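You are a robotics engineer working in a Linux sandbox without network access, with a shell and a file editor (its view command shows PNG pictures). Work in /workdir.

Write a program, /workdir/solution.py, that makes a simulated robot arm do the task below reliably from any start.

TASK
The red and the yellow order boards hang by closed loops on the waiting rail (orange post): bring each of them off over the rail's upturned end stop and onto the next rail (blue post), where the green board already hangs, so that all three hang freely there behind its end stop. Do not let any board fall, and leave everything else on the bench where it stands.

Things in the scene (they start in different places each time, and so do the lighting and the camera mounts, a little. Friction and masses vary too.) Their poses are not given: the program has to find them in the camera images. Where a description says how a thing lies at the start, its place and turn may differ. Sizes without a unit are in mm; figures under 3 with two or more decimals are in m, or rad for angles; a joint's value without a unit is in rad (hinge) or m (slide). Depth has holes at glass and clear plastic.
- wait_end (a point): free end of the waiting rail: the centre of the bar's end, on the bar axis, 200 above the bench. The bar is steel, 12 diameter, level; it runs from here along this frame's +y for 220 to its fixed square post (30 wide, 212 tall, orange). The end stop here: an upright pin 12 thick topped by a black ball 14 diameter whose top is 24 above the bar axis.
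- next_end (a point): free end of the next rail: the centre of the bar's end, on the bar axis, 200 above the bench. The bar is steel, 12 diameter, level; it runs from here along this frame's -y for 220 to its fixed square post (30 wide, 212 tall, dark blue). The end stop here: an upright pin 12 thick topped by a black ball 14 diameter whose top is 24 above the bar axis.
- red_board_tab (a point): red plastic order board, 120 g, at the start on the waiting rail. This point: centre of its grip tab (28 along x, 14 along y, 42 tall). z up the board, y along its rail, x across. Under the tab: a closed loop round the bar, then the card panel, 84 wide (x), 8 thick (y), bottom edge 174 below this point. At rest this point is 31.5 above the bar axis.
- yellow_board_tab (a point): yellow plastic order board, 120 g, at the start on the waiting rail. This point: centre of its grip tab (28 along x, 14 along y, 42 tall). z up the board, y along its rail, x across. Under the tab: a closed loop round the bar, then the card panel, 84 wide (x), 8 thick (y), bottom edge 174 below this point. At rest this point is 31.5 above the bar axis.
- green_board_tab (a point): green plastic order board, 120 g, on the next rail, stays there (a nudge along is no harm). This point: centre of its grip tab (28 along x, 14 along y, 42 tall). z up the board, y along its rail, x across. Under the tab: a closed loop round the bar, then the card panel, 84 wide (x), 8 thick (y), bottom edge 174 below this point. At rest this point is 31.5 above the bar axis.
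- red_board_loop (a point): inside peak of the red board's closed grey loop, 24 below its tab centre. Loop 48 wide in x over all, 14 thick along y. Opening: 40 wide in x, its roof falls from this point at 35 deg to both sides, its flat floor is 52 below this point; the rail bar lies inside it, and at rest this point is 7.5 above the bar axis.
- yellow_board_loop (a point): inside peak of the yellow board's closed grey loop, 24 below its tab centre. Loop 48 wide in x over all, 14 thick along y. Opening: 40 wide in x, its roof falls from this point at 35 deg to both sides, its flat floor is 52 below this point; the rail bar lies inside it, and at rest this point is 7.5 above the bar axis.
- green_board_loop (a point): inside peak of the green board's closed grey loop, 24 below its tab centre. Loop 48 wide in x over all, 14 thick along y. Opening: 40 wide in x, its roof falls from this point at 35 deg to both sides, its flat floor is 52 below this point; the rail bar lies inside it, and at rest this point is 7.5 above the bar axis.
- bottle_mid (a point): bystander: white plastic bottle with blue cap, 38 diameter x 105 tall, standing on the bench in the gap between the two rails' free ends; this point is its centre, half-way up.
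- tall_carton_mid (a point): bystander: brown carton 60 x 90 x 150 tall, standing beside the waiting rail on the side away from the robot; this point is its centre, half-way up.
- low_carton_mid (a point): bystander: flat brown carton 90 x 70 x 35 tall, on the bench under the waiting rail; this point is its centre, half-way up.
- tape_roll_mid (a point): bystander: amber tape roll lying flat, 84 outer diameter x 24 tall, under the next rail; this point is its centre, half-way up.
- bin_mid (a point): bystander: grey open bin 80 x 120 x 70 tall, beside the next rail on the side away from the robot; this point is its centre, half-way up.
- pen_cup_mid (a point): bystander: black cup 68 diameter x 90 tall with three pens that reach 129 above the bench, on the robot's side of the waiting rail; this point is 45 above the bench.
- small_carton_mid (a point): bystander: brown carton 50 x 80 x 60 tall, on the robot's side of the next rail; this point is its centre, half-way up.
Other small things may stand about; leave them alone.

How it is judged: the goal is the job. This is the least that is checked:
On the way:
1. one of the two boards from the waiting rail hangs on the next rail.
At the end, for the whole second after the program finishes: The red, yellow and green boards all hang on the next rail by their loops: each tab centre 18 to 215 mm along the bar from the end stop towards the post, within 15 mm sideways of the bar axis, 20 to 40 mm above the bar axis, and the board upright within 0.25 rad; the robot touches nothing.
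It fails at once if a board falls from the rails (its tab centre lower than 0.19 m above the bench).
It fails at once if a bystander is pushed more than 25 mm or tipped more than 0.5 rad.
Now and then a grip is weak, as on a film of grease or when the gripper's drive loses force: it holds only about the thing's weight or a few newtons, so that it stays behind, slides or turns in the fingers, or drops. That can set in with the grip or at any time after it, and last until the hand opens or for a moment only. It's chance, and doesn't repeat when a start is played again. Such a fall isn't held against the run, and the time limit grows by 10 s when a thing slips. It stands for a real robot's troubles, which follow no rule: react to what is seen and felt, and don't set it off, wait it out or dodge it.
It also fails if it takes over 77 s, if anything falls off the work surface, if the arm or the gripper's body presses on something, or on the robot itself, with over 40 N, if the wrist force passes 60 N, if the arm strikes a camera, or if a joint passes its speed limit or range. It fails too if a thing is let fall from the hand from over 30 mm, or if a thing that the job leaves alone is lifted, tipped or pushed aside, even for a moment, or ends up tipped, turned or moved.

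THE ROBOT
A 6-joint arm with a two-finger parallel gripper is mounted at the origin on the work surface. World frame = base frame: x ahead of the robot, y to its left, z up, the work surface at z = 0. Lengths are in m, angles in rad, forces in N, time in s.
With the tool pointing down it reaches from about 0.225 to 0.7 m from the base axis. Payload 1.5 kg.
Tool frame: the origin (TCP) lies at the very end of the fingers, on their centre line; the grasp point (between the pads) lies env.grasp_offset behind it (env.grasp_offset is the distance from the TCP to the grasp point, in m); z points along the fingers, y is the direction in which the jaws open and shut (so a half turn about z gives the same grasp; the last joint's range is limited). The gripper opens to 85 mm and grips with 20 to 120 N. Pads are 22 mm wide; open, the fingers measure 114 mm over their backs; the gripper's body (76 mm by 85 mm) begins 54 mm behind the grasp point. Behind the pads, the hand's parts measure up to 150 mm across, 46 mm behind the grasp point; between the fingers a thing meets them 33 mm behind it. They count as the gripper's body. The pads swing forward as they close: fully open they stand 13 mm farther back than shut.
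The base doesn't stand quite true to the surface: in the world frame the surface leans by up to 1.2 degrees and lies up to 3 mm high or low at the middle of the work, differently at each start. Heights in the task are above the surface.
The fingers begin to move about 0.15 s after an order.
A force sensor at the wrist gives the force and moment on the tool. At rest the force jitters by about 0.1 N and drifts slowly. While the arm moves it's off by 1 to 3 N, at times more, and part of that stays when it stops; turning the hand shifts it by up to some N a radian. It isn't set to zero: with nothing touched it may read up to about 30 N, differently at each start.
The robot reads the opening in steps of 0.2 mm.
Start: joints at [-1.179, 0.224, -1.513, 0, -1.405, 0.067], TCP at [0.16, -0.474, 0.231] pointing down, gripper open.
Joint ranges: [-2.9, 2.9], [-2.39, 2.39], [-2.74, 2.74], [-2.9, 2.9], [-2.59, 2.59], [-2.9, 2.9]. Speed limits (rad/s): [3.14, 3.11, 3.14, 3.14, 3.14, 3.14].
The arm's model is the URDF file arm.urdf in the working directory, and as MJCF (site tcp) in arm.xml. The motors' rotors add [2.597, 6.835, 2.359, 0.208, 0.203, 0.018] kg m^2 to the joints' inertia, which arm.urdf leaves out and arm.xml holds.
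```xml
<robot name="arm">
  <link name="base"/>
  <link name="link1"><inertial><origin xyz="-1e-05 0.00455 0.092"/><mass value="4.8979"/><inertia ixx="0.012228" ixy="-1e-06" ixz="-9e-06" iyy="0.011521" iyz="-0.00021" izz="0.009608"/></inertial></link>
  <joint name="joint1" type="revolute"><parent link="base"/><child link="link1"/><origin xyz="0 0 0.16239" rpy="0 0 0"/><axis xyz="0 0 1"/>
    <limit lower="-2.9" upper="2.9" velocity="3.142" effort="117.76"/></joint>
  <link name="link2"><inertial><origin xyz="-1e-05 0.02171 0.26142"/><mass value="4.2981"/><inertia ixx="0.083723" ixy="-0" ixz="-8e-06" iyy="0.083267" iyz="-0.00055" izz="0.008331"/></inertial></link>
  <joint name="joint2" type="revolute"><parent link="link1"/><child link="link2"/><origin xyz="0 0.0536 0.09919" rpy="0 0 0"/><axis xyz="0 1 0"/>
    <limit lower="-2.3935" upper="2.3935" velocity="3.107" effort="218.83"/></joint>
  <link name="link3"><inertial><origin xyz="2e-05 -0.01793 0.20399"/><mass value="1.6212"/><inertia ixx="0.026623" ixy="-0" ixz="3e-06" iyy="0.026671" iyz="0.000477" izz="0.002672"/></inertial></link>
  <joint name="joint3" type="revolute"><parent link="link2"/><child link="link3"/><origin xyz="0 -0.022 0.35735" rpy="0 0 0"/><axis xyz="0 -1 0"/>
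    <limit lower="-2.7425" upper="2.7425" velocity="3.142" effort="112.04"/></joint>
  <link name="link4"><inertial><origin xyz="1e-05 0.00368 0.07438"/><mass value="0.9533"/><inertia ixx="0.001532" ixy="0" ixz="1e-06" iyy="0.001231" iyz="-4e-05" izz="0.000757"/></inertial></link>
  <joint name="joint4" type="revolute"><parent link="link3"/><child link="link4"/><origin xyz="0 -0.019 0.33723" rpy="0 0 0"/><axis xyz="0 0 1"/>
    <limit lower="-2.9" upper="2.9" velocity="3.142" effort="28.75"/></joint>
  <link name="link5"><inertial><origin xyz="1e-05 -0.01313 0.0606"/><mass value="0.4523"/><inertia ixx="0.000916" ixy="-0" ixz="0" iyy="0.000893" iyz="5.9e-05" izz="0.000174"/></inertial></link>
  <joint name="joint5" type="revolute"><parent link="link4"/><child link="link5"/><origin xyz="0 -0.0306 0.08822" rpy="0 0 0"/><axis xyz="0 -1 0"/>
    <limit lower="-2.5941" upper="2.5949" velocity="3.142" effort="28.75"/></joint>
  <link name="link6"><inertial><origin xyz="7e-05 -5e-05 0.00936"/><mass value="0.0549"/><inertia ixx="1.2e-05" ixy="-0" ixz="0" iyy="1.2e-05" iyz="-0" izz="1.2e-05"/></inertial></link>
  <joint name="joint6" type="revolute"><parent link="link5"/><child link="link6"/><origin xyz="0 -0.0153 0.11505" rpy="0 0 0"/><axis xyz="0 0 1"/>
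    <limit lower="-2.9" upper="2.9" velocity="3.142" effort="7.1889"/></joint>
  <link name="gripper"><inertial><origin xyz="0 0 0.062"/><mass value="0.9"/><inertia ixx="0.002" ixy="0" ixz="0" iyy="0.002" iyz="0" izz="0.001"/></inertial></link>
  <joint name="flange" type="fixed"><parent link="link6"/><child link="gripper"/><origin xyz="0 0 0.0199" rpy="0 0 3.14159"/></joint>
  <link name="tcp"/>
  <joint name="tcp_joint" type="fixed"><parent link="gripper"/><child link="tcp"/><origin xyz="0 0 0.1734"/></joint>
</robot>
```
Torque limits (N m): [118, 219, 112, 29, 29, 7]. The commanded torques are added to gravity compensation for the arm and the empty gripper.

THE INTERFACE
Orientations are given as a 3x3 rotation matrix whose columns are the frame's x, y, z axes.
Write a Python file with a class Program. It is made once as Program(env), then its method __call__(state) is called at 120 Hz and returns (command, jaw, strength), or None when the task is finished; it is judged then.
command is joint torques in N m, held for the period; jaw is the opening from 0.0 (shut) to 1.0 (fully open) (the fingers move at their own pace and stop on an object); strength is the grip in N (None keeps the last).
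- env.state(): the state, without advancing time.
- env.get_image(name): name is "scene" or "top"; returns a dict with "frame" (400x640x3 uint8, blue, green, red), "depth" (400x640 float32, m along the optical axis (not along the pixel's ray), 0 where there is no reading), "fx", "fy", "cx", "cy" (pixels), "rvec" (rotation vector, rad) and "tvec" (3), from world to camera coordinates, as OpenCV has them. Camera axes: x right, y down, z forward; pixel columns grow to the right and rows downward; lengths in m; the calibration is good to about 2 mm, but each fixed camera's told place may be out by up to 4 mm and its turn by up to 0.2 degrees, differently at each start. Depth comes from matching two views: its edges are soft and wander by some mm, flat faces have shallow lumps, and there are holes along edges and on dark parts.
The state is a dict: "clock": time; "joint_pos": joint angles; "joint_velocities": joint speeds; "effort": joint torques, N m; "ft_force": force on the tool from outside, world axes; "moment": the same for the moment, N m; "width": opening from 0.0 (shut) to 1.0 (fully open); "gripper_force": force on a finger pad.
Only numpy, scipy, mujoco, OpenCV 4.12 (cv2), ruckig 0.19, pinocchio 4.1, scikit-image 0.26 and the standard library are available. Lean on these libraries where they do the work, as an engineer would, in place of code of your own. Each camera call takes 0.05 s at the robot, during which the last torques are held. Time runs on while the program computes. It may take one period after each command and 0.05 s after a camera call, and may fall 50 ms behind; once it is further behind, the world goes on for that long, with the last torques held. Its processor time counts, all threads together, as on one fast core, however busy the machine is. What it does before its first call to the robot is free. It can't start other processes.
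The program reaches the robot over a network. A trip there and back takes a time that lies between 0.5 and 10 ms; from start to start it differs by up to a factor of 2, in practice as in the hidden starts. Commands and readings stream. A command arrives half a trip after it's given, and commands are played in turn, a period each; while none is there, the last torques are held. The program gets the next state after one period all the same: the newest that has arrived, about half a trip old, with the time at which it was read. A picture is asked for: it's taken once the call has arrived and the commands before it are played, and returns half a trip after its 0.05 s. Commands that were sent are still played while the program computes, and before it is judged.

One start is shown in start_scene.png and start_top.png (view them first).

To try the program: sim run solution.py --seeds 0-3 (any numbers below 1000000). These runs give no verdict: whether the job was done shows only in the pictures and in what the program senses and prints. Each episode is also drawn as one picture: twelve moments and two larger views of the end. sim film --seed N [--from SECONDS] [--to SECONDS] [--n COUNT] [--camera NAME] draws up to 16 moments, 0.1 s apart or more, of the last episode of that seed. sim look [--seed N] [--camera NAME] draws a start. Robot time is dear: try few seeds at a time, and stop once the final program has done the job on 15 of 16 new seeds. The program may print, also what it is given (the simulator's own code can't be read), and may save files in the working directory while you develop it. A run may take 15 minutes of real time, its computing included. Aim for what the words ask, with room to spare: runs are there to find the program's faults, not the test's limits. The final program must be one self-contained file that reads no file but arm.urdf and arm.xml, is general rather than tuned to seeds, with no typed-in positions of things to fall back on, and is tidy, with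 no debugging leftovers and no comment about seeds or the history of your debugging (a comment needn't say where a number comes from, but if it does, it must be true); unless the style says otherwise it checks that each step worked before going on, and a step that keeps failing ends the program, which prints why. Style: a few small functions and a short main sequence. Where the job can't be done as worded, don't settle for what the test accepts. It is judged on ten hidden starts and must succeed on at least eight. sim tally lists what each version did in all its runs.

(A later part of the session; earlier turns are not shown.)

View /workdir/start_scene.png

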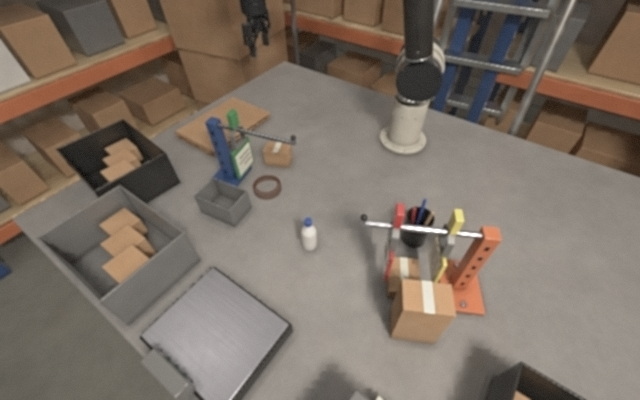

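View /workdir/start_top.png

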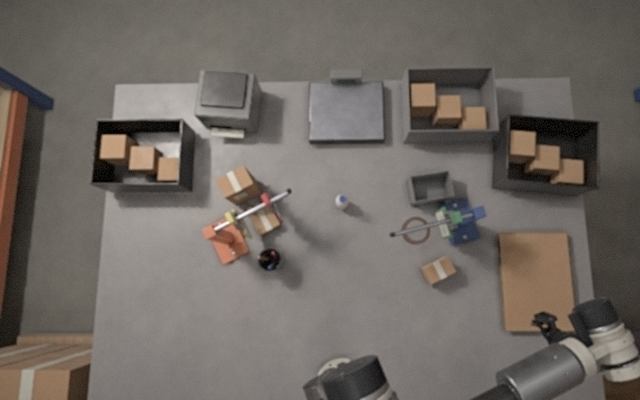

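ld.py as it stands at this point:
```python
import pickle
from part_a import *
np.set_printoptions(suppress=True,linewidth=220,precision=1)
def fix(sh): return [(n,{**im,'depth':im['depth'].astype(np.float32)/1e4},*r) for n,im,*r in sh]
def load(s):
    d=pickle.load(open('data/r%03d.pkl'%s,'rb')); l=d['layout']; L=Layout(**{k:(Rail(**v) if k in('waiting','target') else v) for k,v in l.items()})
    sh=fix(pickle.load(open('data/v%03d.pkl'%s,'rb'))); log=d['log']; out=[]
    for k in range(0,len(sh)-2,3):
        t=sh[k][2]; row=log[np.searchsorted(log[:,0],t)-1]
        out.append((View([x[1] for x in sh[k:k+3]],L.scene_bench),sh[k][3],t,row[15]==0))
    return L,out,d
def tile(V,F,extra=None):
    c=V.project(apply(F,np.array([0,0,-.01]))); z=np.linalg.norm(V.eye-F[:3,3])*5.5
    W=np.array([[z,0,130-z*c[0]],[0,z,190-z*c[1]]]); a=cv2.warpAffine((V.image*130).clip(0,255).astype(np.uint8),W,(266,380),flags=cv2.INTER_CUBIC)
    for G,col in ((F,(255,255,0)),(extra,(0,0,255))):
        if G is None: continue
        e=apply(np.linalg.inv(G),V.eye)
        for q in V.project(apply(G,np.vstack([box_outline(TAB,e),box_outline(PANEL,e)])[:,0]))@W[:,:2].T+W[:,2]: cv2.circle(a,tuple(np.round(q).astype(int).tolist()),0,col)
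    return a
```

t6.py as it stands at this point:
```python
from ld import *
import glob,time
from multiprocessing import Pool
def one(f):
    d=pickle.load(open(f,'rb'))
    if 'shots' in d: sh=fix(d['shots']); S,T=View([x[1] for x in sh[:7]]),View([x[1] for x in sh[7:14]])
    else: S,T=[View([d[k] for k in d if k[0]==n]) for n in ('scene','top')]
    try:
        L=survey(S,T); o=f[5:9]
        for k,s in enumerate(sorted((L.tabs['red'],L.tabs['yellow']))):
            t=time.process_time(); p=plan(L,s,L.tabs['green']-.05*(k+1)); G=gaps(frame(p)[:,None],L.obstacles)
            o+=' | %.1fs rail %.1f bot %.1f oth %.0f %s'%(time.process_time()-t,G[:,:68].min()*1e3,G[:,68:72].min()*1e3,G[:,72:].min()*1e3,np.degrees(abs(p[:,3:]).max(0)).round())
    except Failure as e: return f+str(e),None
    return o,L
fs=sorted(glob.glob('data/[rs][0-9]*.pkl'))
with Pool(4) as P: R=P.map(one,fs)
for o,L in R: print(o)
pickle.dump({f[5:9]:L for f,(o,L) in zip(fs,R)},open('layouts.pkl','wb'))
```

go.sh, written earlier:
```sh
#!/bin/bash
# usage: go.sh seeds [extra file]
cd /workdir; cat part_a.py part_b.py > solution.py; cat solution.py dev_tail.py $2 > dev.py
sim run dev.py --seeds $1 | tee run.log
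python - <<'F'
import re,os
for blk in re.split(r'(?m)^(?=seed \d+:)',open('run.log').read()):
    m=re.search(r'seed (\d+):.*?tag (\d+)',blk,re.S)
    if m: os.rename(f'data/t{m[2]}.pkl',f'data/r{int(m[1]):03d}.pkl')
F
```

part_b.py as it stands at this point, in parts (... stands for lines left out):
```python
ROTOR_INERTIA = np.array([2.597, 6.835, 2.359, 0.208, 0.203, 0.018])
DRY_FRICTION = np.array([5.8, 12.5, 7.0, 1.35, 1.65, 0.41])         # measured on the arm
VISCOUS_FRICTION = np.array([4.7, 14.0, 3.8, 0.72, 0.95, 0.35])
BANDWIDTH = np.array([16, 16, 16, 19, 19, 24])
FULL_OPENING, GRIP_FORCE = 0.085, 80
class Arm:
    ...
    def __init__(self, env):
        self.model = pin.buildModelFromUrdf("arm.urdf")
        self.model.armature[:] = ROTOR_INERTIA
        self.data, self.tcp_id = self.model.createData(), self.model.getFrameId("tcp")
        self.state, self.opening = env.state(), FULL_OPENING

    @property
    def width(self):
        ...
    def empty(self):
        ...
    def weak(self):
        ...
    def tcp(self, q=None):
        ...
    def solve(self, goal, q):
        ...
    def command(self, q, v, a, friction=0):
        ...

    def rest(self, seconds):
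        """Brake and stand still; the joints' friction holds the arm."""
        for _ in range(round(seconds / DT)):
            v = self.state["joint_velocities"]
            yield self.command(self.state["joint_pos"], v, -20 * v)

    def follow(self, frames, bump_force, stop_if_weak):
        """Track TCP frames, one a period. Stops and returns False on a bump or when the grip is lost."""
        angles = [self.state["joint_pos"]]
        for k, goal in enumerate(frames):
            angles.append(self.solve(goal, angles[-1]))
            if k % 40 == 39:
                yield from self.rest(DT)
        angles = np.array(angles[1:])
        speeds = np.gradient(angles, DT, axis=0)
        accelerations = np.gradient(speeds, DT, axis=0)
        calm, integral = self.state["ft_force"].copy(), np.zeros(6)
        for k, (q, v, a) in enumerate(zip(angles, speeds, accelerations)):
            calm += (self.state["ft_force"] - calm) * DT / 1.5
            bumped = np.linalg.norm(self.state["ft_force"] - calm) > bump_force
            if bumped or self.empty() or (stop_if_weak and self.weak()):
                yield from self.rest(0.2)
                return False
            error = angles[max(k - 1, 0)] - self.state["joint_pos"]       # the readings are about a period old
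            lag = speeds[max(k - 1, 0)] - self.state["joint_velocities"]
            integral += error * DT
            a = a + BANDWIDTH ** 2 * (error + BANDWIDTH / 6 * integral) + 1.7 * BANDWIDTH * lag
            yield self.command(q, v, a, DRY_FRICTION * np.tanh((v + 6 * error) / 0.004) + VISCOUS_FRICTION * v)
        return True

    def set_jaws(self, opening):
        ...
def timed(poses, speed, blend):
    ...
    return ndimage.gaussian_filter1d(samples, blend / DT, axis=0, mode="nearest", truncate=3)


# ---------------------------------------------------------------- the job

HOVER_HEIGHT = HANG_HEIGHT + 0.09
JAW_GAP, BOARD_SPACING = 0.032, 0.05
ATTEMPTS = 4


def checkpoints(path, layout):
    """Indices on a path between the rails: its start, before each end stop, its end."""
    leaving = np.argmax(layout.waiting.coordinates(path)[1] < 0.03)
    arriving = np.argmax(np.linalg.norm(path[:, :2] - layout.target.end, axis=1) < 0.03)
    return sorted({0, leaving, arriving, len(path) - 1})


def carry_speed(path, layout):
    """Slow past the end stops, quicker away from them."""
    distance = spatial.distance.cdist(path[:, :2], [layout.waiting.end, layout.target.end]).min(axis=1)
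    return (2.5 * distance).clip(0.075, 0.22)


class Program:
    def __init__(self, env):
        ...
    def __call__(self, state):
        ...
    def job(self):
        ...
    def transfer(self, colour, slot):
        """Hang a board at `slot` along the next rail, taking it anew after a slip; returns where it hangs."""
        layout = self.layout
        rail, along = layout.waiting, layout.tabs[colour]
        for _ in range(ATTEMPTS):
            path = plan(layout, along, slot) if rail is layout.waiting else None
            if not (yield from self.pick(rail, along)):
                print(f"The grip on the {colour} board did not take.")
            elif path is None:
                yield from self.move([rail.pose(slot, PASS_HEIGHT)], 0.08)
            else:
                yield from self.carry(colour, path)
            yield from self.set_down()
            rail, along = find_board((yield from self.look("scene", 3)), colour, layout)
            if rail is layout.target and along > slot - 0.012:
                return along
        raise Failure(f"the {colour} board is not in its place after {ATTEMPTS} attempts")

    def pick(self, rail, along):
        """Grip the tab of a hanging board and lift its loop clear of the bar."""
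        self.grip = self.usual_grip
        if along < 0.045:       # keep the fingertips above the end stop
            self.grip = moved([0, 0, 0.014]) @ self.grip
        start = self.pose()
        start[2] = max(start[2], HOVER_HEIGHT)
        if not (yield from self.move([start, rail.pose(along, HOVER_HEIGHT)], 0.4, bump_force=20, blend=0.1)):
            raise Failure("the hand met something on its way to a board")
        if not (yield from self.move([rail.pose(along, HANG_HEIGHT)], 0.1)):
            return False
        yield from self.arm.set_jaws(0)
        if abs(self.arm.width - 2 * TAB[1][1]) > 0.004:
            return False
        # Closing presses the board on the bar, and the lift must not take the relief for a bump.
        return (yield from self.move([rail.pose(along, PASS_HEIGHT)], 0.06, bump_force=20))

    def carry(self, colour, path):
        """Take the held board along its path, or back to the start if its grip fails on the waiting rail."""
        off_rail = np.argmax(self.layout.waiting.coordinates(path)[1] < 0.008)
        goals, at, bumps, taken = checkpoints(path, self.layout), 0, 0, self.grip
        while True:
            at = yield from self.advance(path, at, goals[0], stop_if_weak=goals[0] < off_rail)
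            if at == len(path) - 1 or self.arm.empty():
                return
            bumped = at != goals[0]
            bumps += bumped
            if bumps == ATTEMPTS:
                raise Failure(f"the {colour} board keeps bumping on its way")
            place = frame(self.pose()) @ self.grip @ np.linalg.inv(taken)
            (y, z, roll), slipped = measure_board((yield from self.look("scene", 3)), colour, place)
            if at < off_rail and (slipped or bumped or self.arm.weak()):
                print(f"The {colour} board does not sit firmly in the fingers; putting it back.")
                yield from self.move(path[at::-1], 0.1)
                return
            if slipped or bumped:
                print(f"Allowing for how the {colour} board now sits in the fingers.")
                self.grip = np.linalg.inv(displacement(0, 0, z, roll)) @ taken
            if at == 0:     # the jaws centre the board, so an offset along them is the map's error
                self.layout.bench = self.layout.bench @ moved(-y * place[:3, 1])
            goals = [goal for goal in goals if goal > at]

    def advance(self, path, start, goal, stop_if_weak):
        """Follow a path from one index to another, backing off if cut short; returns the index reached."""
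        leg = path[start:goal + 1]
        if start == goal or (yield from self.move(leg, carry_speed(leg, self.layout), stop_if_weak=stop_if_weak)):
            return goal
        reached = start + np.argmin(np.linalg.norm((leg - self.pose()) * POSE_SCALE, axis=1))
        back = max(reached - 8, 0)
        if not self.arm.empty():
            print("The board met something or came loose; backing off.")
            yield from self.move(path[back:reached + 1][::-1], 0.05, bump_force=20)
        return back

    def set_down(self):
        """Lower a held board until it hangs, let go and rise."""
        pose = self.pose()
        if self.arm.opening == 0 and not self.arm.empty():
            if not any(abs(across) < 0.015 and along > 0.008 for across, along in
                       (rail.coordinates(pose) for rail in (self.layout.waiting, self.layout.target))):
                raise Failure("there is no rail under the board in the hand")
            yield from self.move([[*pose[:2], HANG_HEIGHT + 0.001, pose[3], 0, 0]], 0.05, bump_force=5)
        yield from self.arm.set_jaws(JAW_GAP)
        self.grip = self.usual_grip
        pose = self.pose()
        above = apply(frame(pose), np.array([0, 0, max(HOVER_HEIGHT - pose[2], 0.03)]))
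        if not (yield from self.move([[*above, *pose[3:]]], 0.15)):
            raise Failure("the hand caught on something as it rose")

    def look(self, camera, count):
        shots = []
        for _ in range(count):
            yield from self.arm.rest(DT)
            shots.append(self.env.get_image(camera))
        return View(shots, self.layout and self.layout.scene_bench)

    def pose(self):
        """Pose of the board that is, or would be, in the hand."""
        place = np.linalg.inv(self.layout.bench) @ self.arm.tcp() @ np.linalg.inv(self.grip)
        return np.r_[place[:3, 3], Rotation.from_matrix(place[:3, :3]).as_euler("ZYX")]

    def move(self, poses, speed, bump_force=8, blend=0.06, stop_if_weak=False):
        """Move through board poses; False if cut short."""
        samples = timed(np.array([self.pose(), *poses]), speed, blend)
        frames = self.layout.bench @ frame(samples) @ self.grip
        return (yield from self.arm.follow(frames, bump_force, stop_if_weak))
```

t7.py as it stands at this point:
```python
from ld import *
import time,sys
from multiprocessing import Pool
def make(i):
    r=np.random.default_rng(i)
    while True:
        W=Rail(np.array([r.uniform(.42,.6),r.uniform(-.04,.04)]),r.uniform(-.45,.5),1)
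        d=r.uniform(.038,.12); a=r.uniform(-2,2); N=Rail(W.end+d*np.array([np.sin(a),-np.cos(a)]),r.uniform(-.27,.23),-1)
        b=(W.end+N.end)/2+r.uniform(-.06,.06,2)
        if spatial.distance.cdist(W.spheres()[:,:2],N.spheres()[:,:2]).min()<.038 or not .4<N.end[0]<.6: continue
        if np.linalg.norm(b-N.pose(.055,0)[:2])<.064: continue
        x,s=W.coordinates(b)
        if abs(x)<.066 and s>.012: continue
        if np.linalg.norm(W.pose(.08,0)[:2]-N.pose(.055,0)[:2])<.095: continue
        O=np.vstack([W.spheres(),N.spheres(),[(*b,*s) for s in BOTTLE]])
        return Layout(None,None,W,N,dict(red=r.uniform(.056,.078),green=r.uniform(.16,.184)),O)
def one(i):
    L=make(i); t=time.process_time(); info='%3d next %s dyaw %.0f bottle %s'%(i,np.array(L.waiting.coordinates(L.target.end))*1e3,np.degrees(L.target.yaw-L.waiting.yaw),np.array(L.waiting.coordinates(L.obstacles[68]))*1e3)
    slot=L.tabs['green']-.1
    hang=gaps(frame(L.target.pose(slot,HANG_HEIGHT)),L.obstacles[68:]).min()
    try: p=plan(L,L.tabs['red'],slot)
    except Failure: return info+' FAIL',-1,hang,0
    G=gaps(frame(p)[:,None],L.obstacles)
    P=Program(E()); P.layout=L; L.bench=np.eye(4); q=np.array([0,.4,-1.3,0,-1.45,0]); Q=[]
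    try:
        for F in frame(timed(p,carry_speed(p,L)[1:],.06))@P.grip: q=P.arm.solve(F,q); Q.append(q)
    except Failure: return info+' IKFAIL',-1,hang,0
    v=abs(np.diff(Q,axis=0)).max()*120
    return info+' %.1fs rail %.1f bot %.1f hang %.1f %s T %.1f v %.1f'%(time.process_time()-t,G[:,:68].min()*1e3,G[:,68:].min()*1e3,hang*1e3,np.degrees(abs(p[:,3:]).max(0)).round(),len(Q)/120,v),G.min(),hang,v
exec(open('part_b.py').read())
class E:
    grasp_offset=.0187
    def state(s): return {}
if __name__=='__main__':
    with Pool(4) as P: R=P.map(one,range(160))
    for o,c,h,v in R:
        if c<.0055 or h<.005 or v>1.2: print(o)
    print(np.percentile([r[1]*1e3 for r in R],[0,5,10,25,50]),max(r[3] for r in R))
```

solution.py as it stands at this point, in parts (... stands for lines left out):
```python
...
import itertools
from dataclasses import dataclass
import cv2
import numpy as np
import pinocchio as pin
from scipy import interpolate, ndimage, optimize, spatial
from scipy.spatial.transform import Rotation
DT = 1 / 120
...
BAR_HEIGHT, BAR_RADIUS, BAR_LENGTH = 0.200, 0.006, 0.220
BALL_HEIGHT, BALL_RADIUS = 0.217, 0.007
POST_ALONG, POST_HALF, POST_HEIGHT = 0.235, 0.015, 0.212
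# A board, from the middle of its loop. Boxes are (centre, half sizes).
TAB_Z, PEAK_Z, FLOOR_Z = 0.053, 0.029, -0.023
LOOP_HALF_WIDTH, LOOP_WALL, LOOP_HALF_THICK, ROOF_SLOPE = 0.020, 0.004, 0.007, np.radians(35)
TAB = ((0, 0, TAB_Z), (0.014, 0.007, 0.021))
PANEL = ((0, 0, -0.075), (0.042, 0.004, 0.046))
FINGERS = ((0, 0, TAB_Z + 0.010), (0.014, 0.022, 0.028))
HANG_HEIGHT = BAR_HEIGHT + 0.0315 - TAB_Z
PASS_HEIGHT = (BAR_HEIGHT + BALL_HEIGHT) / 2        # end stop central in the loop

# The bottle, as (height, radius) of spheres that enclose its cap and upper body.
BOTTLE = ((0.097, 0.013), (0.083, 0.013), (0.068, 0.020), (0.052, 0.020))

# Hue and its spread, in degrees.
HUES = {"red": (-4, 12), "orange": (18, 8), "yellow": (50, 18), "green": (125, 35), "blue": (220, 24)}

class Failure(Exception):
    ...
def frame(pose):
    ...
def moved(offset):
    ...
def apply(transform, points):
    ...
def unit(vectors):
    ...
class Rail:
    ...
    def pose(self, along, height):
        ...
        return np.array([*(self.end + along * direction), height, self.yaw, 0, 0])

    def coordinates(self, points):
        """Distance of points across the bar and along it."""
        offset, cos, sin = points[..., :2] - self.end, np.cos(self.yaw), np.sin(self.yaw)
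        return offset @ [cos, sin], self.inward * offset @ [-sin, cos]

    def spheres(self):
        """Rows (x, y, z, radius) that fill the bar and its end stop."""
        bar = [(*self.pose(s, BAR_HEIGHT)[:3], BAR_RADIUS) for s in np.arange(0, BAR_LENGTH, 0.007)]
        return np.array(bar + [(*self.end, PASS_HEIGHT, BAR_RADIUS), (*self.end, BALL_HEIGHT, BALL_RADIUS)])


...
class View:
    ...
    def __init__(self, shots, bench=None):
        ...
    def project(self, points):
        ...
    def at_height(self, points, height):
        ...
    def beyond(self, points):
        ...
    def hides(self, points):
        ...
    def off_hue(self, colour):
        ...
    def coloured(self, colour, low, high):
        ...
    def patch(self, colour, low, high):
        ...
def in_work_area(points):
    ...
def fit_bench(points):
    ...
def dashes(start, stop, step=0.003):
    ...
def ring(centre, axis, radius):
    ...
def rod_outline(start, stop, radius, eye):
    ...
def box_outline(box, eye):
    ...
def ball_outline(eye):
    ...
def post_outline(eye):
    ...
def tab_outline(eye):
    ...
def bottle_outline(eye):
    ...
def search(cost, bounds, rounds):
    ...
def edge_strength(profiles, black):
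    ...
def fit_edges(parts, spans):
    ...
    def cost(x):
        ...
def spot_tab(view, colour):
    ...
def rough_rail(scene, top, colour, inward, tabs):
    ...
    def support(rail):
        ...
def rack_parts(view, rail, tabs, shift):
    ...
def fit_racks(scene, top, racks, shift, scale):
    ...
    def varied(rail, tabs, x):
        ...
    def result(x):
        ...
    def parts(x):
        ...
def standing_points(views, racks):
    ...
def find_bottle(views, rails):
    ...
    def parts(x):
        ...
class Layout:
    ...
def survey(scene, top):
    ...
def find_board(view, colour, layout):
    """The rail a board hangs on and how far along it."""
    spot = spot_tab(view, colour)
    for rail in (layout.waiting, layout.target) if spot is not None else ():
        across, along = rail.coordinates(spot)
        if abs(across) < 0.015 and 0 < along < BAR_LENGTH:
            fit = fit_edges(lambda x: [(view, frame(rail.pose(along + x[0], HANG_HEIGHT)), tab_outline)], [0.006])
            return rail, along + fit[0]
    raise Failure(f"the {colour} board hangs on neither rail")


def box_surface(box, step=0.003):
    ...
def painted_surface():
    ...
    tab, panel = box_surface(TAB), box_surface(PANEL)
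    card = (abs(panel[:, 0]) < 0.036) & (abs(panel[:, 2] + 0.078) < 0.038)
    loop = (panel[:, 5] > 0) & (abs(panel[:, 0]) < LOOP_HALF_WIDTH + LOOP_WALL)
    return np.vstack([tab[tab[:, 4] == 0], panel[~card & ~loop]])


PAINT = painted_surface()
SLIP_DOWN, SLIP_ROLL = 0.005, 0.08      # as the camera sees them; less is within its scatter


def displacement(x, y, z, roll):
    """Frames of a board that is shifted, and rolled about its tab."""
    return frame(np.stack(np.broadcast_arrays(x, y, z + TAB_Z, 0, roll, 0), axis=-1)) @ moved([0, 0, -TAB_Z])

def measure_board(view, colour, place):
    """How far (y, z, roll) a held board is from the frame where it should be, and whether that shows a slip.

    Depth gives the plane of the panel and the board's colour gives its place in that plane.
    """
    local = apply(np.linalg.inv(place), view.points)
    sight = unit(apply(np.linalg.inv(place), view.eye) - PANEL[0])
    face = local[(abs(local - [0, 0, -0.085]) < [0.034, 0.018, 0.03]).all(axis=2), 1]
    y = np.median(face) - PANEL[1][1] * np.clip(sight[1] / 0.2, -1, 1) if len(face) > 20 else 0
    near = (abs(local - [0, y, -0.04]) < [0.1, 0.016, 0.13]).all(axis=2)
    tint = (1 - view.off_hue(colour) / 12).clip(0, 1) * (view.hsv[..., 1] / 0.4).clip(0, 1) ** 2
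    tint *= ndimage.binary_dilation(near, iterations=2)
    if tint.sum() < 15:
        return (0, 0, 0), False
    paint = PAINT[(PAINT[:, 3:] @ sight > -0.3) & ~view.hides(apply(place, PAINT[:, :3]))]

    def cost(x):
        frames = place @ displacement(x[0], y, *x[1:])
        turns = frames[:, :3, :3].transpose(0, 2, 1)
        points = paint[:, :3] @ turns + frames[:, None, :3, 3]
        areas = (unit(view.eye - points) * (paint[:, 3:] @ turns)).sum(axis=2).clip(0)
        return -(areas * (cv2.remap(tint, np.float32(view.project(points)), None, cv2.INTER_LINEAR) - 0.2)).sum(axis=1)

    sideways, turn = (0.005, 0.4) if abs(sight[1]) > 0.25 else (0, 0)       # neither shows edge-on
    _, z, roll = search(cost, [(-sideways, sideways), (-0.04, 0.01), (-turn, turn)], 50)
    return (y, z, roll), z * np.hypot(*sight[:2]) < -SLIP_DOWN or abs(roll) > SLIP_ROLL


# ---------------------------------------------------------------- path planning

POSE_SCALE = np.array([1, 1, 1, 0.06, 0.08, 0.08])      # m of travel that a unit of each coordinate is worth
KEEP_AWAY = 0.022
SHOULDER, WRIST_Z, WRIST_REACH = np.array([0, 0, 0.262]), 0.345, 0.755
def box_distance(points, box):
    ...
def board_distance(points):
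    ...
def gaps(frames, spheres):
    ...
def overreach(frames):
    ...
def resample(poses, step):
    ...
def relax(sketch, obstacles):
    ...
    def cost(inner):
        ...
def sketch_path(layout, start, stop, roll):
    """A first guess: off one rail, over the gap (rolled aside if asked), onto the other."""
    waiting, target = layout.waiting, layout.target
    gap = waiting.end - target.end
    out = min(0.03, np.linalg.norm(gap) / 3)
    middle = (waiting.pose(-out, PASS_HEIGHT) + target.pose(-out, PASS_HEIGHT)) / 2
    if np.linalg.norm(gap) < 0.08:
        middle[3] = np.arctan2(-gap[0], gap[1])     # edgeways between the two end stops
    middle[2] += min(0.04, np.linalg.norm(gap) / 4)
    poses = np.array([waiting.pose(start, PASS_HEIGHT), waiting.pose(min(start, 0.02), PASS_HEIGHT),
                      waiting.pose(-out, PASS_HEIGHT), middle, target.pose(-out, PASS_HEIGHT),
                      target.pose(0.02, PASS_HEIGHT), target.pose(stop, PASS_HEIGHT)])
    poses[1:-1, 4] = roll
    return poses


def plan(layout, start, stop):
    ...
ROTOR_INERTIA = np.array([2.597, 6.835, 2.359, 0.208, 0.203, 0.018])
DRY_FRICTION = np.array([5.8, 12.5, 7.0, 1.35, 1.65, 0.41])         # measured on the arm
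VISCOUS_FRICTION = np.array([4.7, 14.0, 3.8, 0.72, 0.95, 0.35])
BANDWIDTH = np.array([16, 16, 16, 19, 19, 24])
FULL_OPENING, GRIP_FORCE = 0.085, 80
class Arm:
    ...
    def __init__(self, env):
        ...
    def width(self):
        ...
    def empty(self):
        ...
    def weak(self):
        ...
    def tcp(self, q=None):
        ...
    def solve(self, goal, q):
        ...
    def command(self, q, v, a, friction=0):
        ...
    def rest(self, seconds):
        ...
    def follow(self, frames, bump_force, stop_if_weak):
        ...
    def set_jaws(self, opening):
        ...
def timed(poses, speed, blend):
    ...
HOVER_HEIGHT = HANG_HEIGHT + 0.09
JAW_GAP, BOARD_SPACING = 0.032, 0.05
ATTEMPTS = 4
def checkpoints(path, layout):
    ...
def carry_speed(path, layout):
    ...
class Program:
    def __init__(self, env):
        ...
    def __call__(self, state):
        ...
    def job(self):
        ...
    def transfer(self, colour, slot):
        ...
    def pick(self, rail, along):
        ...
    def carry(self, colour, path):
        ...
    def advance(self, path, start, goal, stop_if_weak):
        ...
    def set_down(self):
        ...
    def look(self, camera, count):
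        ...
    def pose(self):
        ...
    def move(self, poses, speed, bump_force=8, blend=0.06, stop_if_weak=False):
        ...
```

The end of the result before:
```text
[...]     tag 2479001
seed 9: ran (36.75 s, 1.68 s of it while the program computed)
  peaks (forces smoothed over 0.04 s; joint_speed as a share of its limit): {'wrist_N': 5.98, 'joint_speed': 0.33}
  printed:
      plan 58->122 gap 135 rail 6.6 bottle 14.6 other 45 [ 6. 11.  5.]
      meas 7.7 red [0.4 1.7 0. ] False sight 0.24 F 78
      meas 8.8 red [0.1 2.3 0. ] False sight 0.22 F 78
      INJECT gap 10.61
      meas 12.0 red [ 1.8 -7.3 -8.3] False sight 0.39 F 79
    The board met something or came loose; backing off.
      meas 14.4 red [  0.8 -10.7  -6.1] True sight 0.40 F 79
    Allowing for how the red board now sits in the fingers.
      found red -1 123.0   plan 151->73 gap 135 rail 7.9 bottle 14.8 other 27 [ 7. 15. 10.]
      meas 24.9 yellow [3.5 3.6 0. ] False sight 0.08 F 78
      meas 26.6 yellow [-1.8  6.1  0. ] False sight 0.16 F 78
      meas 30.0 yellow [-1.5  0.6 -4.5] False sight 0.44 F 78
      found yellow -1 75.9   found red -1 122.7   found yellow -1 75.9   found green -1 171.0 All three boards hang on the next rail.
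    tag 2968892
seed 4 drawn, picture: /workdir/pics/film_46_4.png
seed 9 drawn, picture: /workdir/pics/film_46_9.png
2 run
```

```bash
cd /workdir; python - <<'E'
t=open('part_a.py').read()
t=t.replace('''    sideways, turn = (0.005, 0.4) if abs(sight[1]) > 0.25 else (0, 0)       # neither shows edge-on
    _, z, roll = search(cost, [(-sideways, sideways), (-0.04, 0.01), (-turn, turn)], 50)
    return (y, z, roll), z''','''    face_on = abs(sight[1]) > 0.25      # seen edge-on, only the height can be trusted
    _, z, roll = search(cost, [(-0.005 * face_on, 0.005 * face_on), (-0.04, 0.01), (-0.4 * face_on, 0.4 * face_on)], 50)
    return (y * face_on, z, roll), z''')
open('part_a.py','w').write(t)
E
sed -i "s/p\[2\]>.2 /p[2]>.19 /; s/EV=.*/EV=[('wait',.045,40),('next',.022,40),('wait',.10,5)]/" inj1.py; ./go.sh 8,14 inj1.py
```

```text
seed 8: ran (67.92 s, 4.47 s of it while the program computed)
  peaks (forces smoothed over 0.04 s; joint_speed as a share of its limit): {'wrist_N': 11.59, 'joint_speed': 0.32}
  printed:
      plan 69->121 gap 116 rail 7.7 bottle 15.7 other 34 [ 9. 17. 11.]
      meas 8.3 yellow [-1.3 -4.6 35.8] False sight 0.41 F 78
      INJECT wait 9.36
    The board met something or came loose; backing off.
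      meas 10.8 yellow [   2.   -21.1 -245.6] True sight 0.38 F 43
    The yellow board does not sit firmly in the fingers; putting it back.
      found yellow 1 70.8   plan 71->121 gap 116 rail 7.8 bottle 15.3 other 33 [ 9. 17. 11.]
      meas 18.6 yellow [ 0.1 -5.4 43.5] False sight 0.41 F 78
    The board met something or came loose; backing off.
      meas 21.3 yellow [-2.000e-01 -1.180e+01 -2.082e+02] True sight 0.39 F 31
    The yellow board does not sit firmly in the fingers; putting it back.
      found yellow 1 71.9   plan 72->121 gap 116 rail 7.7 bottle 15.1 other 33 [ 9. 16.  9.]
      meas 29.3 yellow [ 0.  -4.8 34.3] False sight 0.41 F 78
      meas 31.1 yellow [-0.1 -7.8 46.1] False sight 0.41 F 78
      meas 34.3 yellow [ 2.3 -2.2 12.7] False sight 0.66 F 78
      INJECT next 35.48
    The board met something or came loose; backing off.
      meas 37.4 yellow [  6.  -22.5  22.5] True sight 0.71 F 81
    Allowing for how the yellow board now sits in the fingers.
      found yellow -1 115.9   plan 136->66 gap 116 rail 8.0 bottle 15.6 other 30 [10. 16. 11.]
      meas 46.3 red [ 0.6 -2.4 25.9] False sight 0.32 F 78
      INJECT wait 46.97
    The board met something or came loose; backing off.
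      meas 48.5 red [ -0.7 -15.5  20.1] True sight 0.40 F 80
    The red board does not sit firmly in the fingers; putting it back.
      found red 1 135.8   plan 136->66 gap 116 rail 7.8 bottle 15.5 other 30 [10. 17. 11.]
      meas 56.1 red [ 0.4 -1.9 37.2] False sight 0.32 F 78
      meas 58.2 red [-0.7 -7.  43.1] False sight 0.39 F 78
      meas 61.4 red [ 1.8 -2.3 11.9] False sight 0.68 F 78
      found red -1 62.6   found red -1 63.0   found yellow -1 115.8   found green -1 170.2 All three boards hang on the next rail.
    tag 2796003
seed 14: ran (62.31 s, 2.91 s of it while the program computed)
  peaks (forces smoothed over 0.04 s; joint_speed as a share of its limit): {'wrist_N': 26.57, 'joint_speed': 0.33}
  printed:
      plan 69->109 gap 171 rail 7.9 bottle 15.4 other 21 [10.  2. 10.]
      meas 8.1 red [ 0.  -1.1  0. ] False sight 0.07 F 78
      INJECT wait 8.74
    The board met something or came loose; backing off.
      meas 10.3 red [  0.  -18.6   0. ] True sight 0.02 F 81
    The red board does not sit firmly in the fingers; putting it back.
      found red 1 50.5   plan 51->109 gap 171 rail 7.7 bottle 16.2 other 22 [11.  2.  7.]
      meas 17.0 red [0.  0.5 0. ] False sight 0.10 F 13
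    The red board does not sit firmly in the fingers; putting it back.
      found red 1 55.2   plan 55->109 gap 171 rail 7.8 bottle 16.1 other 21 [10.  2.  9.]
      meas 24.2 red [ 0.  -0.9  0. ] False sight 0.09 F 78
      meas 25.4 red [ 0.  -0.5  0. ] False sight 0.02 F 78
      meas 28.7 red [  3.2  -1.7 -11.8] False sight 0.46 F 78
      INJECT next 30.03
    The board met something or came loose; backing off.
      meas 32.0 red [  4.5 -20.2 -22.2] True sight 0.56 F 8
    Allowing for how the red board now sits in the fingers.
      found red -1 105.1   plan 155->55 gap 171 rail 7.6 bottle 15.8 other 21 [11.  2.  9.]
      meas 41.1 yellow [-0.   1.1  0. ] False sight -0.08 F 78
      INJECT wait 41.63
    The board met something or came loose; backing off.
      meas 43.0 yellow [  0.  -12.4   0. ] True sight 0.05 F 79
    The yellow board does not sit firmly in the fingers; putting it back.
      found yellow 1 156.3   plan 156->55 gap 171 rail 7.7 bottle 15.8 other 21 [11.  2.  8.]
      meas 50.8 yellow [0.  1.2 0. ] False sight -0.08 F 78
      meas 52.4 yellow [ 0. -1.  0.] False sight 0.04 F 78
      meas 55.7 yellow [  4.8  -0.9 -10.9] False sight 0.45 F 78
      found yellow -1 50.2   found red -1 104.8   found yellow -1 50.2   found green -1 159.0 All three boards hang on the next rail.
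    tag 2956773
seed 8 drawn, picture: /workdir/pics/film_48_8.png
seed 14 drawn, picture: /workdir/pics/film_48_14.png
2 run
```

```bash
cd /workdir; python - <<'E'
from ld import *
for s in (8,14):
    L=pickle.load(open('data/r%03d.pkl'%s,'rb'))['log']; F=L[:,7:10]-np.median(L[:,7:10],0); n=np.linalg.norm(F,axis=1); print('seed',s)
    lab,c=ndimage.label(ndimage.binary_dilation(n>9,iterations=20))
    for k in range(1,c+1):
        i=np.nonzero(lab==k)[0]; j=i[n[i].argmax()]; print('  force %.2f-%.2f'%(L[i[0],0],L[i[-1],0]),F[j],L[j,13:16],L[j,22:25]*1e3)
    lab,c=ndimage.label((L[:,14]<50)&(L[:,15]==0)&(L[:,13]<15))
    for k in range(1,c+1):
        i=np.nonzero(lab==k)[0]
        if len(i)>3: print('  weak %.2f-%.2f'%(L[i[0],0],L[i[-1],0]),L[i,14].min(),L[i[0],22:25]*1e3)
for r in L[(L[:,0]>31.9)&(L[:,0]<37)][::12]: print('%.2f'%r[0],r[7:10]-np.median(L[:,7:10],0),r[13:16],r[22:25]*1e3)
L,o,d=load(8); T=[]
for V,p,t,held in o:
    if held and len(T)<12:
        F=frame(p); r=measure_board(V,'yellow' if t<40 else 'red',F)[0]; T.append(tile(V,F,F@displacement(0,*r)))
cv2.imwrite('a.png',np.vstack([np.hstack(T[:6]),np.hstack(T[6:12])]))
E
```

View /workdir/a.png

```text
seed 8
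  force 9.73-10.66 [ 2.4 -3.2 12. ] [10.9 78.6  0. ] [491.1   5.9 200.5]
  force 17.21-17.54 [-1.1 -3.9  8. ] [13.1 68.2  0. ] [492.6  32.3 178.8]
  force 35.84-36.21 [0.8 6.7 9. ] [13.3 32.6  0. ] [ 486.9 -215.4  200. ]
  force 44.84-45.17 [-1.2 -5.   8. ] [13.1 68.7  0. ] [496.9  96.7 178.8]
  force 50.19-50.52 [ 5.3 -0.6  8.8] [12.4 80.9  0. ] [497.4  96.7 190.5]
  weak 10.55-12.86 35.39928674697876 [491.    9.7 198.7]
  weak 12.88-12.90 49.84899044036865 [492.9  30.6 201. ]
  weak 19.67-23.61 28.323435187339783 [491.1  11.4 198.6]
seed 14
  force 9.10-10.88 [-0.  -7.7 26.6] [12.2 79.4  0. ] [557.7 136.7 199.2]
  force 10.94-11.74 [-2.   1.9 13.4] [12.2 80.6  0. ] [557.6 137.7 199.3]
  force 30.39-30.73 [-1.1  5.5  7.6] [13.3 29.7  0. ] [ 565.5 -131.4  197.2]
  force 33.92-34.58 [ 0.7  1.1 10.4] [11.6 85.4  0. ] [ 571.4 -183.2  181.4]
  force 39.65-39.98 [-0.1 -5.2  8.8] [13.1 69.1  0. ] [536.9 248.2 178.8]
  force 44.76-45.46 [-2.9 -1.5 20.9] [12.6 82.1  0. ] [537.  248.1 189. ]
  force 49.32-49.65 [ 0.1 -5.   8.3] [13.1 69.   0. ] [536.6 249.9 178.8]
  weak 15.93-18.55 13.332230597734451 [555.8 146.  178.7]
  weak 31.89-32.39 6.108103841543198 [ 563.7 -117.9  197.9]
31.97 [ 0.1  0.1 -0.1] [13.7  8.   0. ] [ 564.7 -116.2  177.9]
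32.24 [ 0.  -0.   0.1] [13.7  6.9  0. ] [ 564.7 -116.2  177.8]
32.34 [-0.   0.2 -0.7] [13.7  6.6  0. ] [ 564.7 -116.2  179.5]
32.44 [-0.4  1.6 -0.9] [11.6 83.6  0. ] [ 564.1 -117.   186.7]
32.54 [-0.5  0.4  0.2] [11.6 83.7  0. ] [ 563.8 -119.3  194.9]
32.64 [-0.7 -0.2  0.3] [11.6 83.7  0. ] [ 564.4 -124.4  197.3]
32.74 [-0.9  2.5 -1.3] [11.6 83.7  0. ] [ 565.4 -132.9  196.7]
32.84 [ 0.3  1.2 -2.7] [11.6 83.7  0. ] [ 567.  -146.4  197.1]
32.94 [ 1.2  0.1 -1.8] [11.6 83.7  0. ] [ 568.9 -165.2  201. ]
33.04 [ 0.9 -1.  -0.1] [11.6 83.7  0. ] [ 570.4 -180.4  206.9]
33.14 [ 0.2 -0.4 -0.8] [11.6 83.7  0. ] [ 571.  -183.2  208.4]
33.24 [ 0.  -0.1 -0.7] [11.6 83.7  0. ] [ 571.  -183.3  208.5]
33.34 [-0.1 -0.2 -0.9] [11.6 83.7  0. ] [ 571.  -183.3  208.5]
33.44 [ 0.2  0.2 -0.8] [11.6 83.7  0. ] [ 571.  -183.3  208.5]
33.54 [-0.4  0.1 -0.5] [11.6 83.7  0. ] [ 570.7 -183.2  206.8]
33.64 [ 0.2  0.3 -0.3] [11.6 83.7  0. ] [ 570.9 -183.2  202.5]
33.74 [-0.   0.3 -0.5] [11.6 83.7  0. ] [ 571.  -183.2  197.6]
33.84 [-0.2 -0.4 -0.9] [11.6 83.7  0. ] [ 571.  -183.2  192.4]
33.94 [ 0.3 -0.1 -0.8] [11.6 83.7  0. ] [ 571.  -183.2  187.3]
34.04 [ 0.7 -0.  -0.2] [11.6 83.7  0. ] [ 571.  -183.2  182.6]
34.14 [0.7 1.1 8.6] [11.6 85.   0. ] [ 571.4 -183.3  181.5]
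34.24 [0.6 1.  8.8] [11.6 85.   0. ] [ 571.4 -183.2  181.5]
34.34 [0.8 1.1 9. ] [11.6 85.  32. ] [ 571.4 -183.2  181.5]
34.44 [1.  0.2 3.7] [13.1 34.7 32. ] [ 571.4 -183.3  181.4]
34.54 [-0.2 -0.1  1. ] [27.5  0.  32. ] [ 571.3 -183.3  181.3]
34.64 [-0.   0.2  0.6] [32.  0. 32.] [ 571.3 -183.3  181.3]
34.74 [ 0.1 -0.2  0.6] [32.  0. 32.] [ 570.6 -183.3  201.5]
34.84 [-0.1  0.3 -0. ] [32.  0. 32.] [ 570.7 -183.3  201.6]
34.94 [-0.1  0.1 -0.8] [32.  0. 32.] [ 570.7 -183.4  206.3]
35.04 [-0.7  1.9  0.3] [32.  0. 32.] [ 570.8 -183.4  219.5]
35.14 [-0.9 -0.6  0.3] [32.  0. 32.] [ 571.  -183.6  234.7]
35.24 [ 0.5  0.2 -0.2] [32.  0. 32.] [ 571.3 -183.7  249.7]
35.34 [0.2 0.3 0.7] [32.  0. 32.] [ 571.8 -183.2  262.8]
35.44 [ 0.  -0.4  1. ] [32.  0. 32.] [ 572.  -183.3  268.1]
35.54 [-0.1 -0.2  0.7] [32.  0. 32.] [ 572.  -183.3  268.5]
35.64 [-0.2  0.   0.6] [32.  0. 32.] [ 572.  -183.3  268.5]
36.37 [-0.4 -0.1  0.5] [32.  0. 32.] [ 572.  -183.3  268.5]
36.47 [-0.2  0.1  0.6] [32.  0. 32.] [ 571.9 -183.   268.5]
36.57 [-0.3 -0.6  1.1] [32.  0. 32.] [ 571.1 -178.4  268.4]
36.67 [ 1.1 -0.  -0.8] [32.  0. 32.] [ 570.2 -162.4  268.5]
36.77 [ 0.4 -1.  -0.7] [32.  0. 32.] [ 567.8 -132.   268.5]
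36.87 [-0.6  0.3 -0. ] [32.  0. 32.] [564.7 -94.1 268.6]
36.97 [-2.2  0.5  1.9] [32.  0. 32.] [561.6 -53.7 268.5]
```

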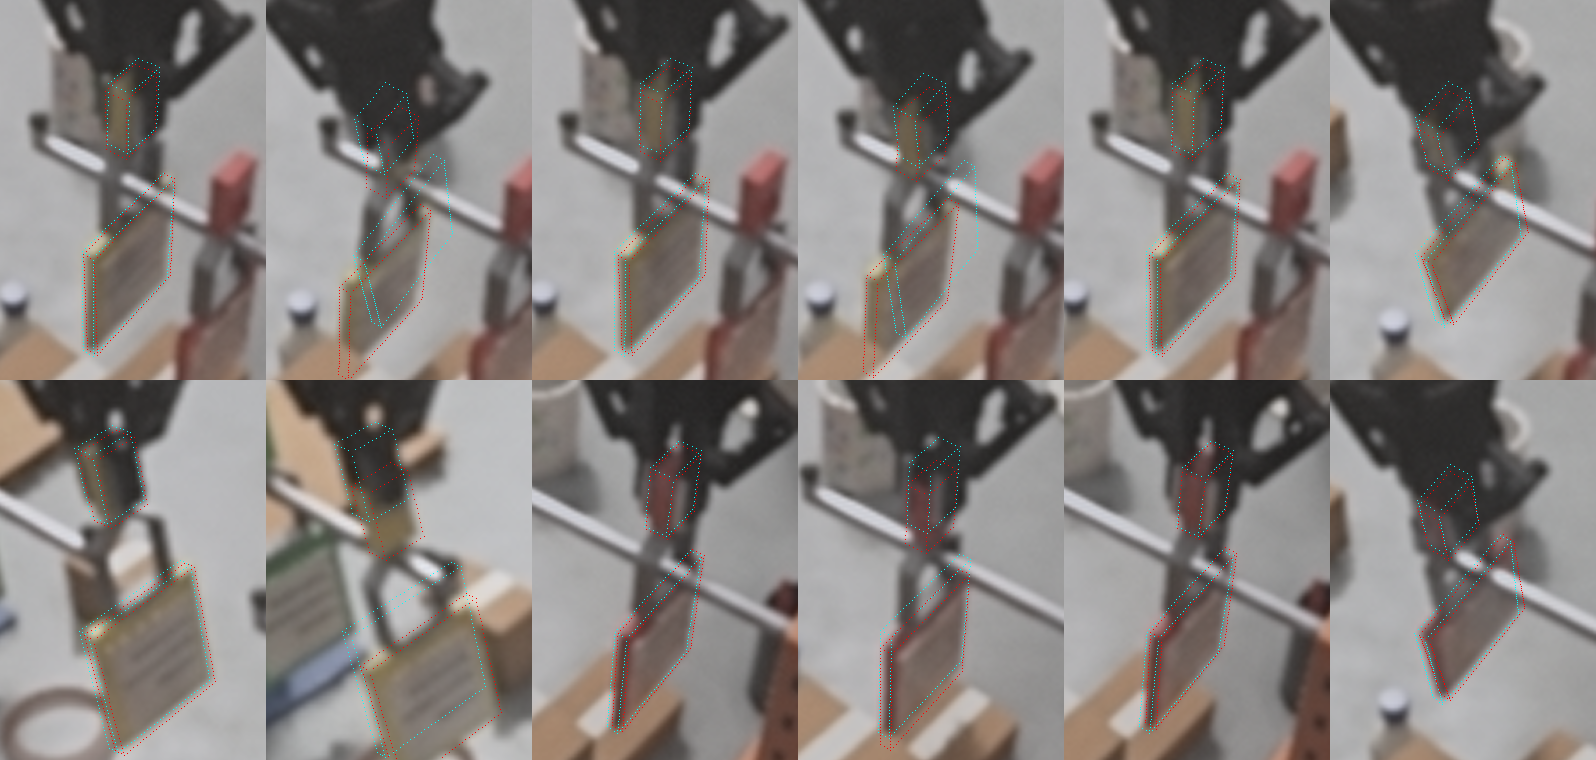

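```bash
cd /workdir; python - <<'E'
t=open('part_a.py').read()
t=t.replace("SLIP_DOWN, SLIP_ROLL = 0.005, 0.08 ","SLIP_DOWN, SLIP_ROLL = 0.007, 0.1  ")
t=t.replace('''PASS_HEIGHT = (BAR_HEIGHT + BALL_HEIGHT) / 2        # end stop central in the loop
''','''SLIDE_HEIGHT = BAR_HEIGHT                       # bar central in the loop
PASS_HEIGHT = (BAR_HEIGHT + BALL_HEIGHT) / 2    # end stop central in the loop
''')
t=t.replace("waiting.pose(start, PASS_HEIGHT),","waiting.pose(start, SLIDE_HEIGHT),").replace("target.pose(stop, PASS_HEIGHT)])","target.pose(stop, SLIDE_HEIGHT)])")
t=t.replace('''    def spheres(self):''','''    def holds(self, point, margin):
        """Whether a board at a point is on this rail, at least `margin` behind the end stop."""
        across, along = self.coordinates(point)
        return abs(across) < 0.015 and margin < along < BAR_LENGTH

    def spheres(self):''')
t=t.replace('''    for rail in (layout.waiting, layout.target) if spot is not None else ():
        across, along = rail.coordinates(spot)
        if abs(across) < 0.015 and 0 < along < BAR_LENGTH:
''','''    for rail in (layout.waiting, layout.target):
        if spot is not None and rail.holds(spot, 0):
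            along = rail.coordinates(spot)[1]
''')
open('part_a.py','w').write(t)

t=open('part_b.py').read()
t=t.replace('''        self.state, self.opening = env.state(), FULL_OPENING
''','''        self.state, self.opening = env.state(), FULL_OPENING
        self.force_zero = self.state["ft_force"].copy()
''')
a=t.index("    def weak("); b=t.index("    def tcp(")
t=t[:a]+'''    def squeeze(self):
        """The pads' force as a share of what is asked for."""
        return self.state["gripper_force"] / GRIP_FORCE

    def load(self):
        return np.linalg.norm(self.state["ft_force"] - self.force_zero)

'''+t[b:]
t=t.replace("def follow(self, frames, bump_force, stop_if_weak):","def follow(self, frames, bump_force, alarm):").replace("on a bump or when the grip is lost.","on a bump, an empty grip or an alarm.")
a=t.index('        calm, integral'); b=t.index('                yield from self.rest(0.2)')
t=t[:a]+'''        bump_force, integral = max(bump_force, self.load() + 3), np.zeros(6)      # it may start in contact
        for k, (q, v, a) in enumerate(zip(angles, speeds, accelerations)):
            self.force_zero += (self.state["ft_force"] - self.force_zero) * DT / 1.5
            if self.load() > bump_force or self.empty() or alarm():
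'''+t[b:]
a=t.index("def checkpoints"); b=t.index("def carry_speed")
t=t[:a]+t[b:]
t=t.replace("(2.5 * distance).clip(0.075, 0.22)","(3 * distance).clip(0.075, 0.25)")
t=t.replace("ATTEMPTS = 4\n","WEAK, FIRM = 0.7, 0.9       # shares of the grip force\nATTEMPTS = 4\n")
t=t.replace("rail.pose(slot, PASS_HEIGHT)","rail.pose(slot, SLIDE_HEIGHT)")
t=t.replace('''        # Closing presses the board on the bar, and the lift must not take the relief for a bump.
        return (yield from self.move([rail.pose(along, PASS_HEIGHT)], 0.06, bump_force=20))''','''        return (yield from self.move([rail.pose(along, SLIDE_HEIGHT)], 0.06))''')
a=t.index("    def carry("); b=t.index("        yield from self.arm.set_jaws(JAW_GAP)")
t=t[:a]+'''    def carry(self, colour, path):
        """Take the held board along its path, or back to the start if its grip fails on the waiting rail.

        The camera checks the grip at the start, before the end stop and after every interruption.
        """
        waiting, taken = self.layout.waiting, self.grip
        before_stop = np.argmax(waiting.coordinates(path)[1] < 0.03)
        at, interruptions, interrupted = 0, 0, False
        while at < len(path) - 1 and not self.arm.empty():
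            place = frame(self.pose()) @ self.grip @ np.linalg.inv(taken)
            (y, z, roll), slipped = measure_board((yield from self.look("scene", 3)), colour, place)
            if waiting.holds(path[at], 0.008) and (slipped or interrupted or self.arm.squeeze() < WEAK):
                print(f"The {colour} board does not sit firmly in the fingers; putting it back.")
                back = path[at::-1].copy()
                back[:, 2] = back[:, 2].clip(self.pose()[2])        # it may be resting on the bar
                yield from self.move(back, 0.1)
                return
            if interrupted:
                self.grip = np.linalg.inv(displacement(0, 0, z, roll)) @ taken
            elif at == 0:       # the jaws centre the board, so an offset along them is the map's error
                self.layout.bench = self.layout.bench @ moved(-y * place[:3, 1])
            goal = before_stop if at < before_stop else len(path) - 1
            at = yield from self.advance(path, at, goal)
            interrupted = at != goal
            interruptions += interrupted
            if interruptions == ATTEMPTS:
                raise Failure(f"the {colour} board keeps bumping or slipping on its way")

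    def advance(self, path, start, goal):
        """Follow a path from one index to another, backing off if cut short; returns the index reached."""
        weakened = False

        def alarm():
            """Stop for a weak grip while the waiting rail can catch the board, else once it is firm again."""
            nonlocal weakened
            weakened |= self.arm.squeeze() < WEAK
            return weakened and (self.arm.squeeze() > FIRM or self.layout.waiting.holds(self.pose(), 0.016))

        leg = path[start:goal + 1]
        if (yield from self.move(leg, carry_speed(leg, self.layout), alarm=alarm)):
            return goal
        print("The grip gave way." if weakened or self.arm.empty() else "The board bumped into something.")
        reached = start + np.argmin(np.linalg.norm((leg - self.pose()) * POSE_SCALE, axis=1))
        back = max(reached - 8, 0)
        yield from self.move(path[back:reached + 1][::-1], 0.05)
        return back

    def set_down(self):
        """Lower a held board until it hangs, let go and rise."""
        pose = self.pose()
        if self.arm.opening == 0 and not self.arm.empty():
            if not (self.layout.waiting.holds(pose, 0.006) or self.layout.target.holds(pose, 0.006)):
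                raise Failure("there is no rail under the board in the hand")
            yield from self.move([[*pose[:2], HANG_HEIGHT + 0.001, pose[3], 0, 0]], 0.04, bump_force=6)
'''+t[b:]
t=t.replace("stop_if_weak=False):","alarm=lambda: False):").replace("frames, bump_force, stop_if_weak))","frames, bump_force, alarm))")
open('part_b.py','w').write(t)
E
export OMP_NUM_THREADS=1 OPENBLAS_NUM_THREADS=1; sed -i "s/def state(s): return {}/def state(s): return {'ft_force':np.zeros(3)}/" t7.py; python t7.py; python t6.py | awk '{print $1,$5,$7,$9}' | tr '\n' ';'
sed -i "s/EV=.*/EV=[('wait',.034,40),('gap',.05,5),('next',.02,70)]/" inj1.py; ./go.sh 14,20 inj1.py
```

```text
 56 next [-29.2 -92.9] dyaw -36 bottle [-11.1 -67.4] 0.8s rail 7.1 bot 12.3 hang 73.6 [33. 37. 10.] T 5.9 v 1.5
 79 next [-85.1   0.1] dyaw -22 bottle [-94.1  30.7] 0.7s rail 7.9 bot 14.0 hang 73.8 [31. 26. 11.] T 6.3 v 1.3
147 next [-42.1  23.6] dyaw -21 bottle [-67.6  71.5] 0.6s rail 7.5 bot 9.7 hang 93.1 [93. 15. 13.] T 7.2 v 1.8
[5.5 6.1 6.6 7.  7.5] 1.8140189323941591
r000 7.0 13.7 52;r002 5.9 10.4 39;r003 7.8 110.1 42;r004 7.5 18.3 36;r008 7.7 15.6 34;r009 8.0 16.1 44;r014 7.6 15.8 21;r025 8.0 13.5 43;r029 7.3 14.0 39;s000 7.3 14.3 51;s001 7.7 38.4 45;s002 7.3 12.8 49;s003 7.5 110.0 42;s004 7.5 18.5 36;s005 7.7 16.3 39;s006 7.6 16.2 38;s007 7.7 18.8 25;s008 7.5 15.1 34;s009 7.6 15.7 44;s010 7.4 26.2 31;s011 7.1 22.9 33;s012 7.4 41.6 43;s013 7.6 38.8 40;s014 7.3 18.0 21;s015 7.5 18.0 37;s016 7.7 15.6 27;s017 7.2 18.7 31;s018 7.9 21.7 27;s019 7.1 16.6 35;s020 7.7 13.1 41;s021 7.8 16.0 40;s022 7.4 20.2 37;s023 7.7 18.4 38;s024 7.6 18.0 43;s025 7.7 13.7 43;s026 7.4 23.0 35;s027 7.7 16.0 42;s028 7.6 15.1 38;s029 7.3 13.8 41;seed 14: ran (49.2 s, 2.9 s of it while the program computed)
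  peaks (forces smoothed over 0.04 s; joint_speed as a share of its limit): {'wrist_N': 8.75, 'joint_speed': 0.33}
  printed:
      plan 69->109 gap 171 rail 7.9 bottle 15.4 other 21 [11.  2.  9.]
      meas 8.3 red [ 0.  -0.8  0. ] False sight 0.07 F 78
      INJECT wait 9.04
    The grip gave way.
      meas 9.9 red [  0.  -20.5   0. ] True sight 0.03 F 78
    The red board does not sit firmly in the fingers; putting it back.
      found red 1 76.1   plan 76->109 gap 171 rail 7.8 bottle 16.6 other 21 [10.  2.  9.]
      meas 17.0 red [ 0.  -0.3  0. ] False sight 0.05 F 78
      meas 18.2 red [ 0.  -1.5  0. ] False sight 0.03 F 78
      INJECT gap 19.75
    The grip gave way.
      meas 21.3 red [  4.2 -22.    5.8] True sight 0.32 F 84
      INJECT next 23.51
    The grip gave way.
      found red -1 35.3   found red -1 105.5   plan 155->56 gap 171 rail 7.6 bottle 15.1 other 21 [11.  2.  8.]
      meas 39.2 yellow [-0.   1.5  0. ] False sight -0.08 F 78
      meas 40.7 yellow [ 0.  -1.8  0. ] False sight 0.04 F 78
      found yellow -1 50.4   found red -1 105.5   found yellow -1 50.5   found green -1 159.1 All three boards hang on the next rail.
    tag 2956773
seed 20: ran (51.71 s, 3.68 s of it while the program computed)
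  peaks (forces smoothed over 0.04 s; joint_speed as a share of its limit): {'wrist_N': 19.98, 'joint_speed': 0.53}
  printed:
      plan 58->115 gap 165 rail 7.5 bottle 13.1 other 41 [14. 32.  9.]
      meas 8.4 yellow [-0.  -1.6  0. ] False sight 0.12 F 78
      INJECT wait 9.53
    The grip gave way.
      found yellow 1 14.7   plan 15->115 gap 165 rail 5.5 bottle 13.5 other 49 [14. 32. 12.]
      meas 16.4 yellow [-0.  -3.3  0. ] False sight 0.19 F 78
      INJECT gap 20.21
    The grip gave way.
      meas 21.9 yellow [  0.9 -15.2 -22.7] False sight 0.40 F 80
      INJECT next 24.2
    The grip gave way.
      found yellow -1 34.7   found yellow -1 112.4   plan 165->62 gap 165 rail 6.3 bottle 14.5 other 34 [15.  3. 20.]
      meas 40.3 red [-0.  -1.2  0. ] False sight -0.05 F 78
      meas 41.8 red [-0.  -0.1  0. ] False sight 0.13 F 78
      found red -1 61.4   found red -1 62.1   found yellow -1 110.7   found green -1 163.6 All three boards hang on the next rail.
    tag 2773758
seed 14 drawn, picture: /workdir/pics/film_50_14.png
seed 20 drawn, picture: /workdir/pics/film_50_20.png
2 run
```

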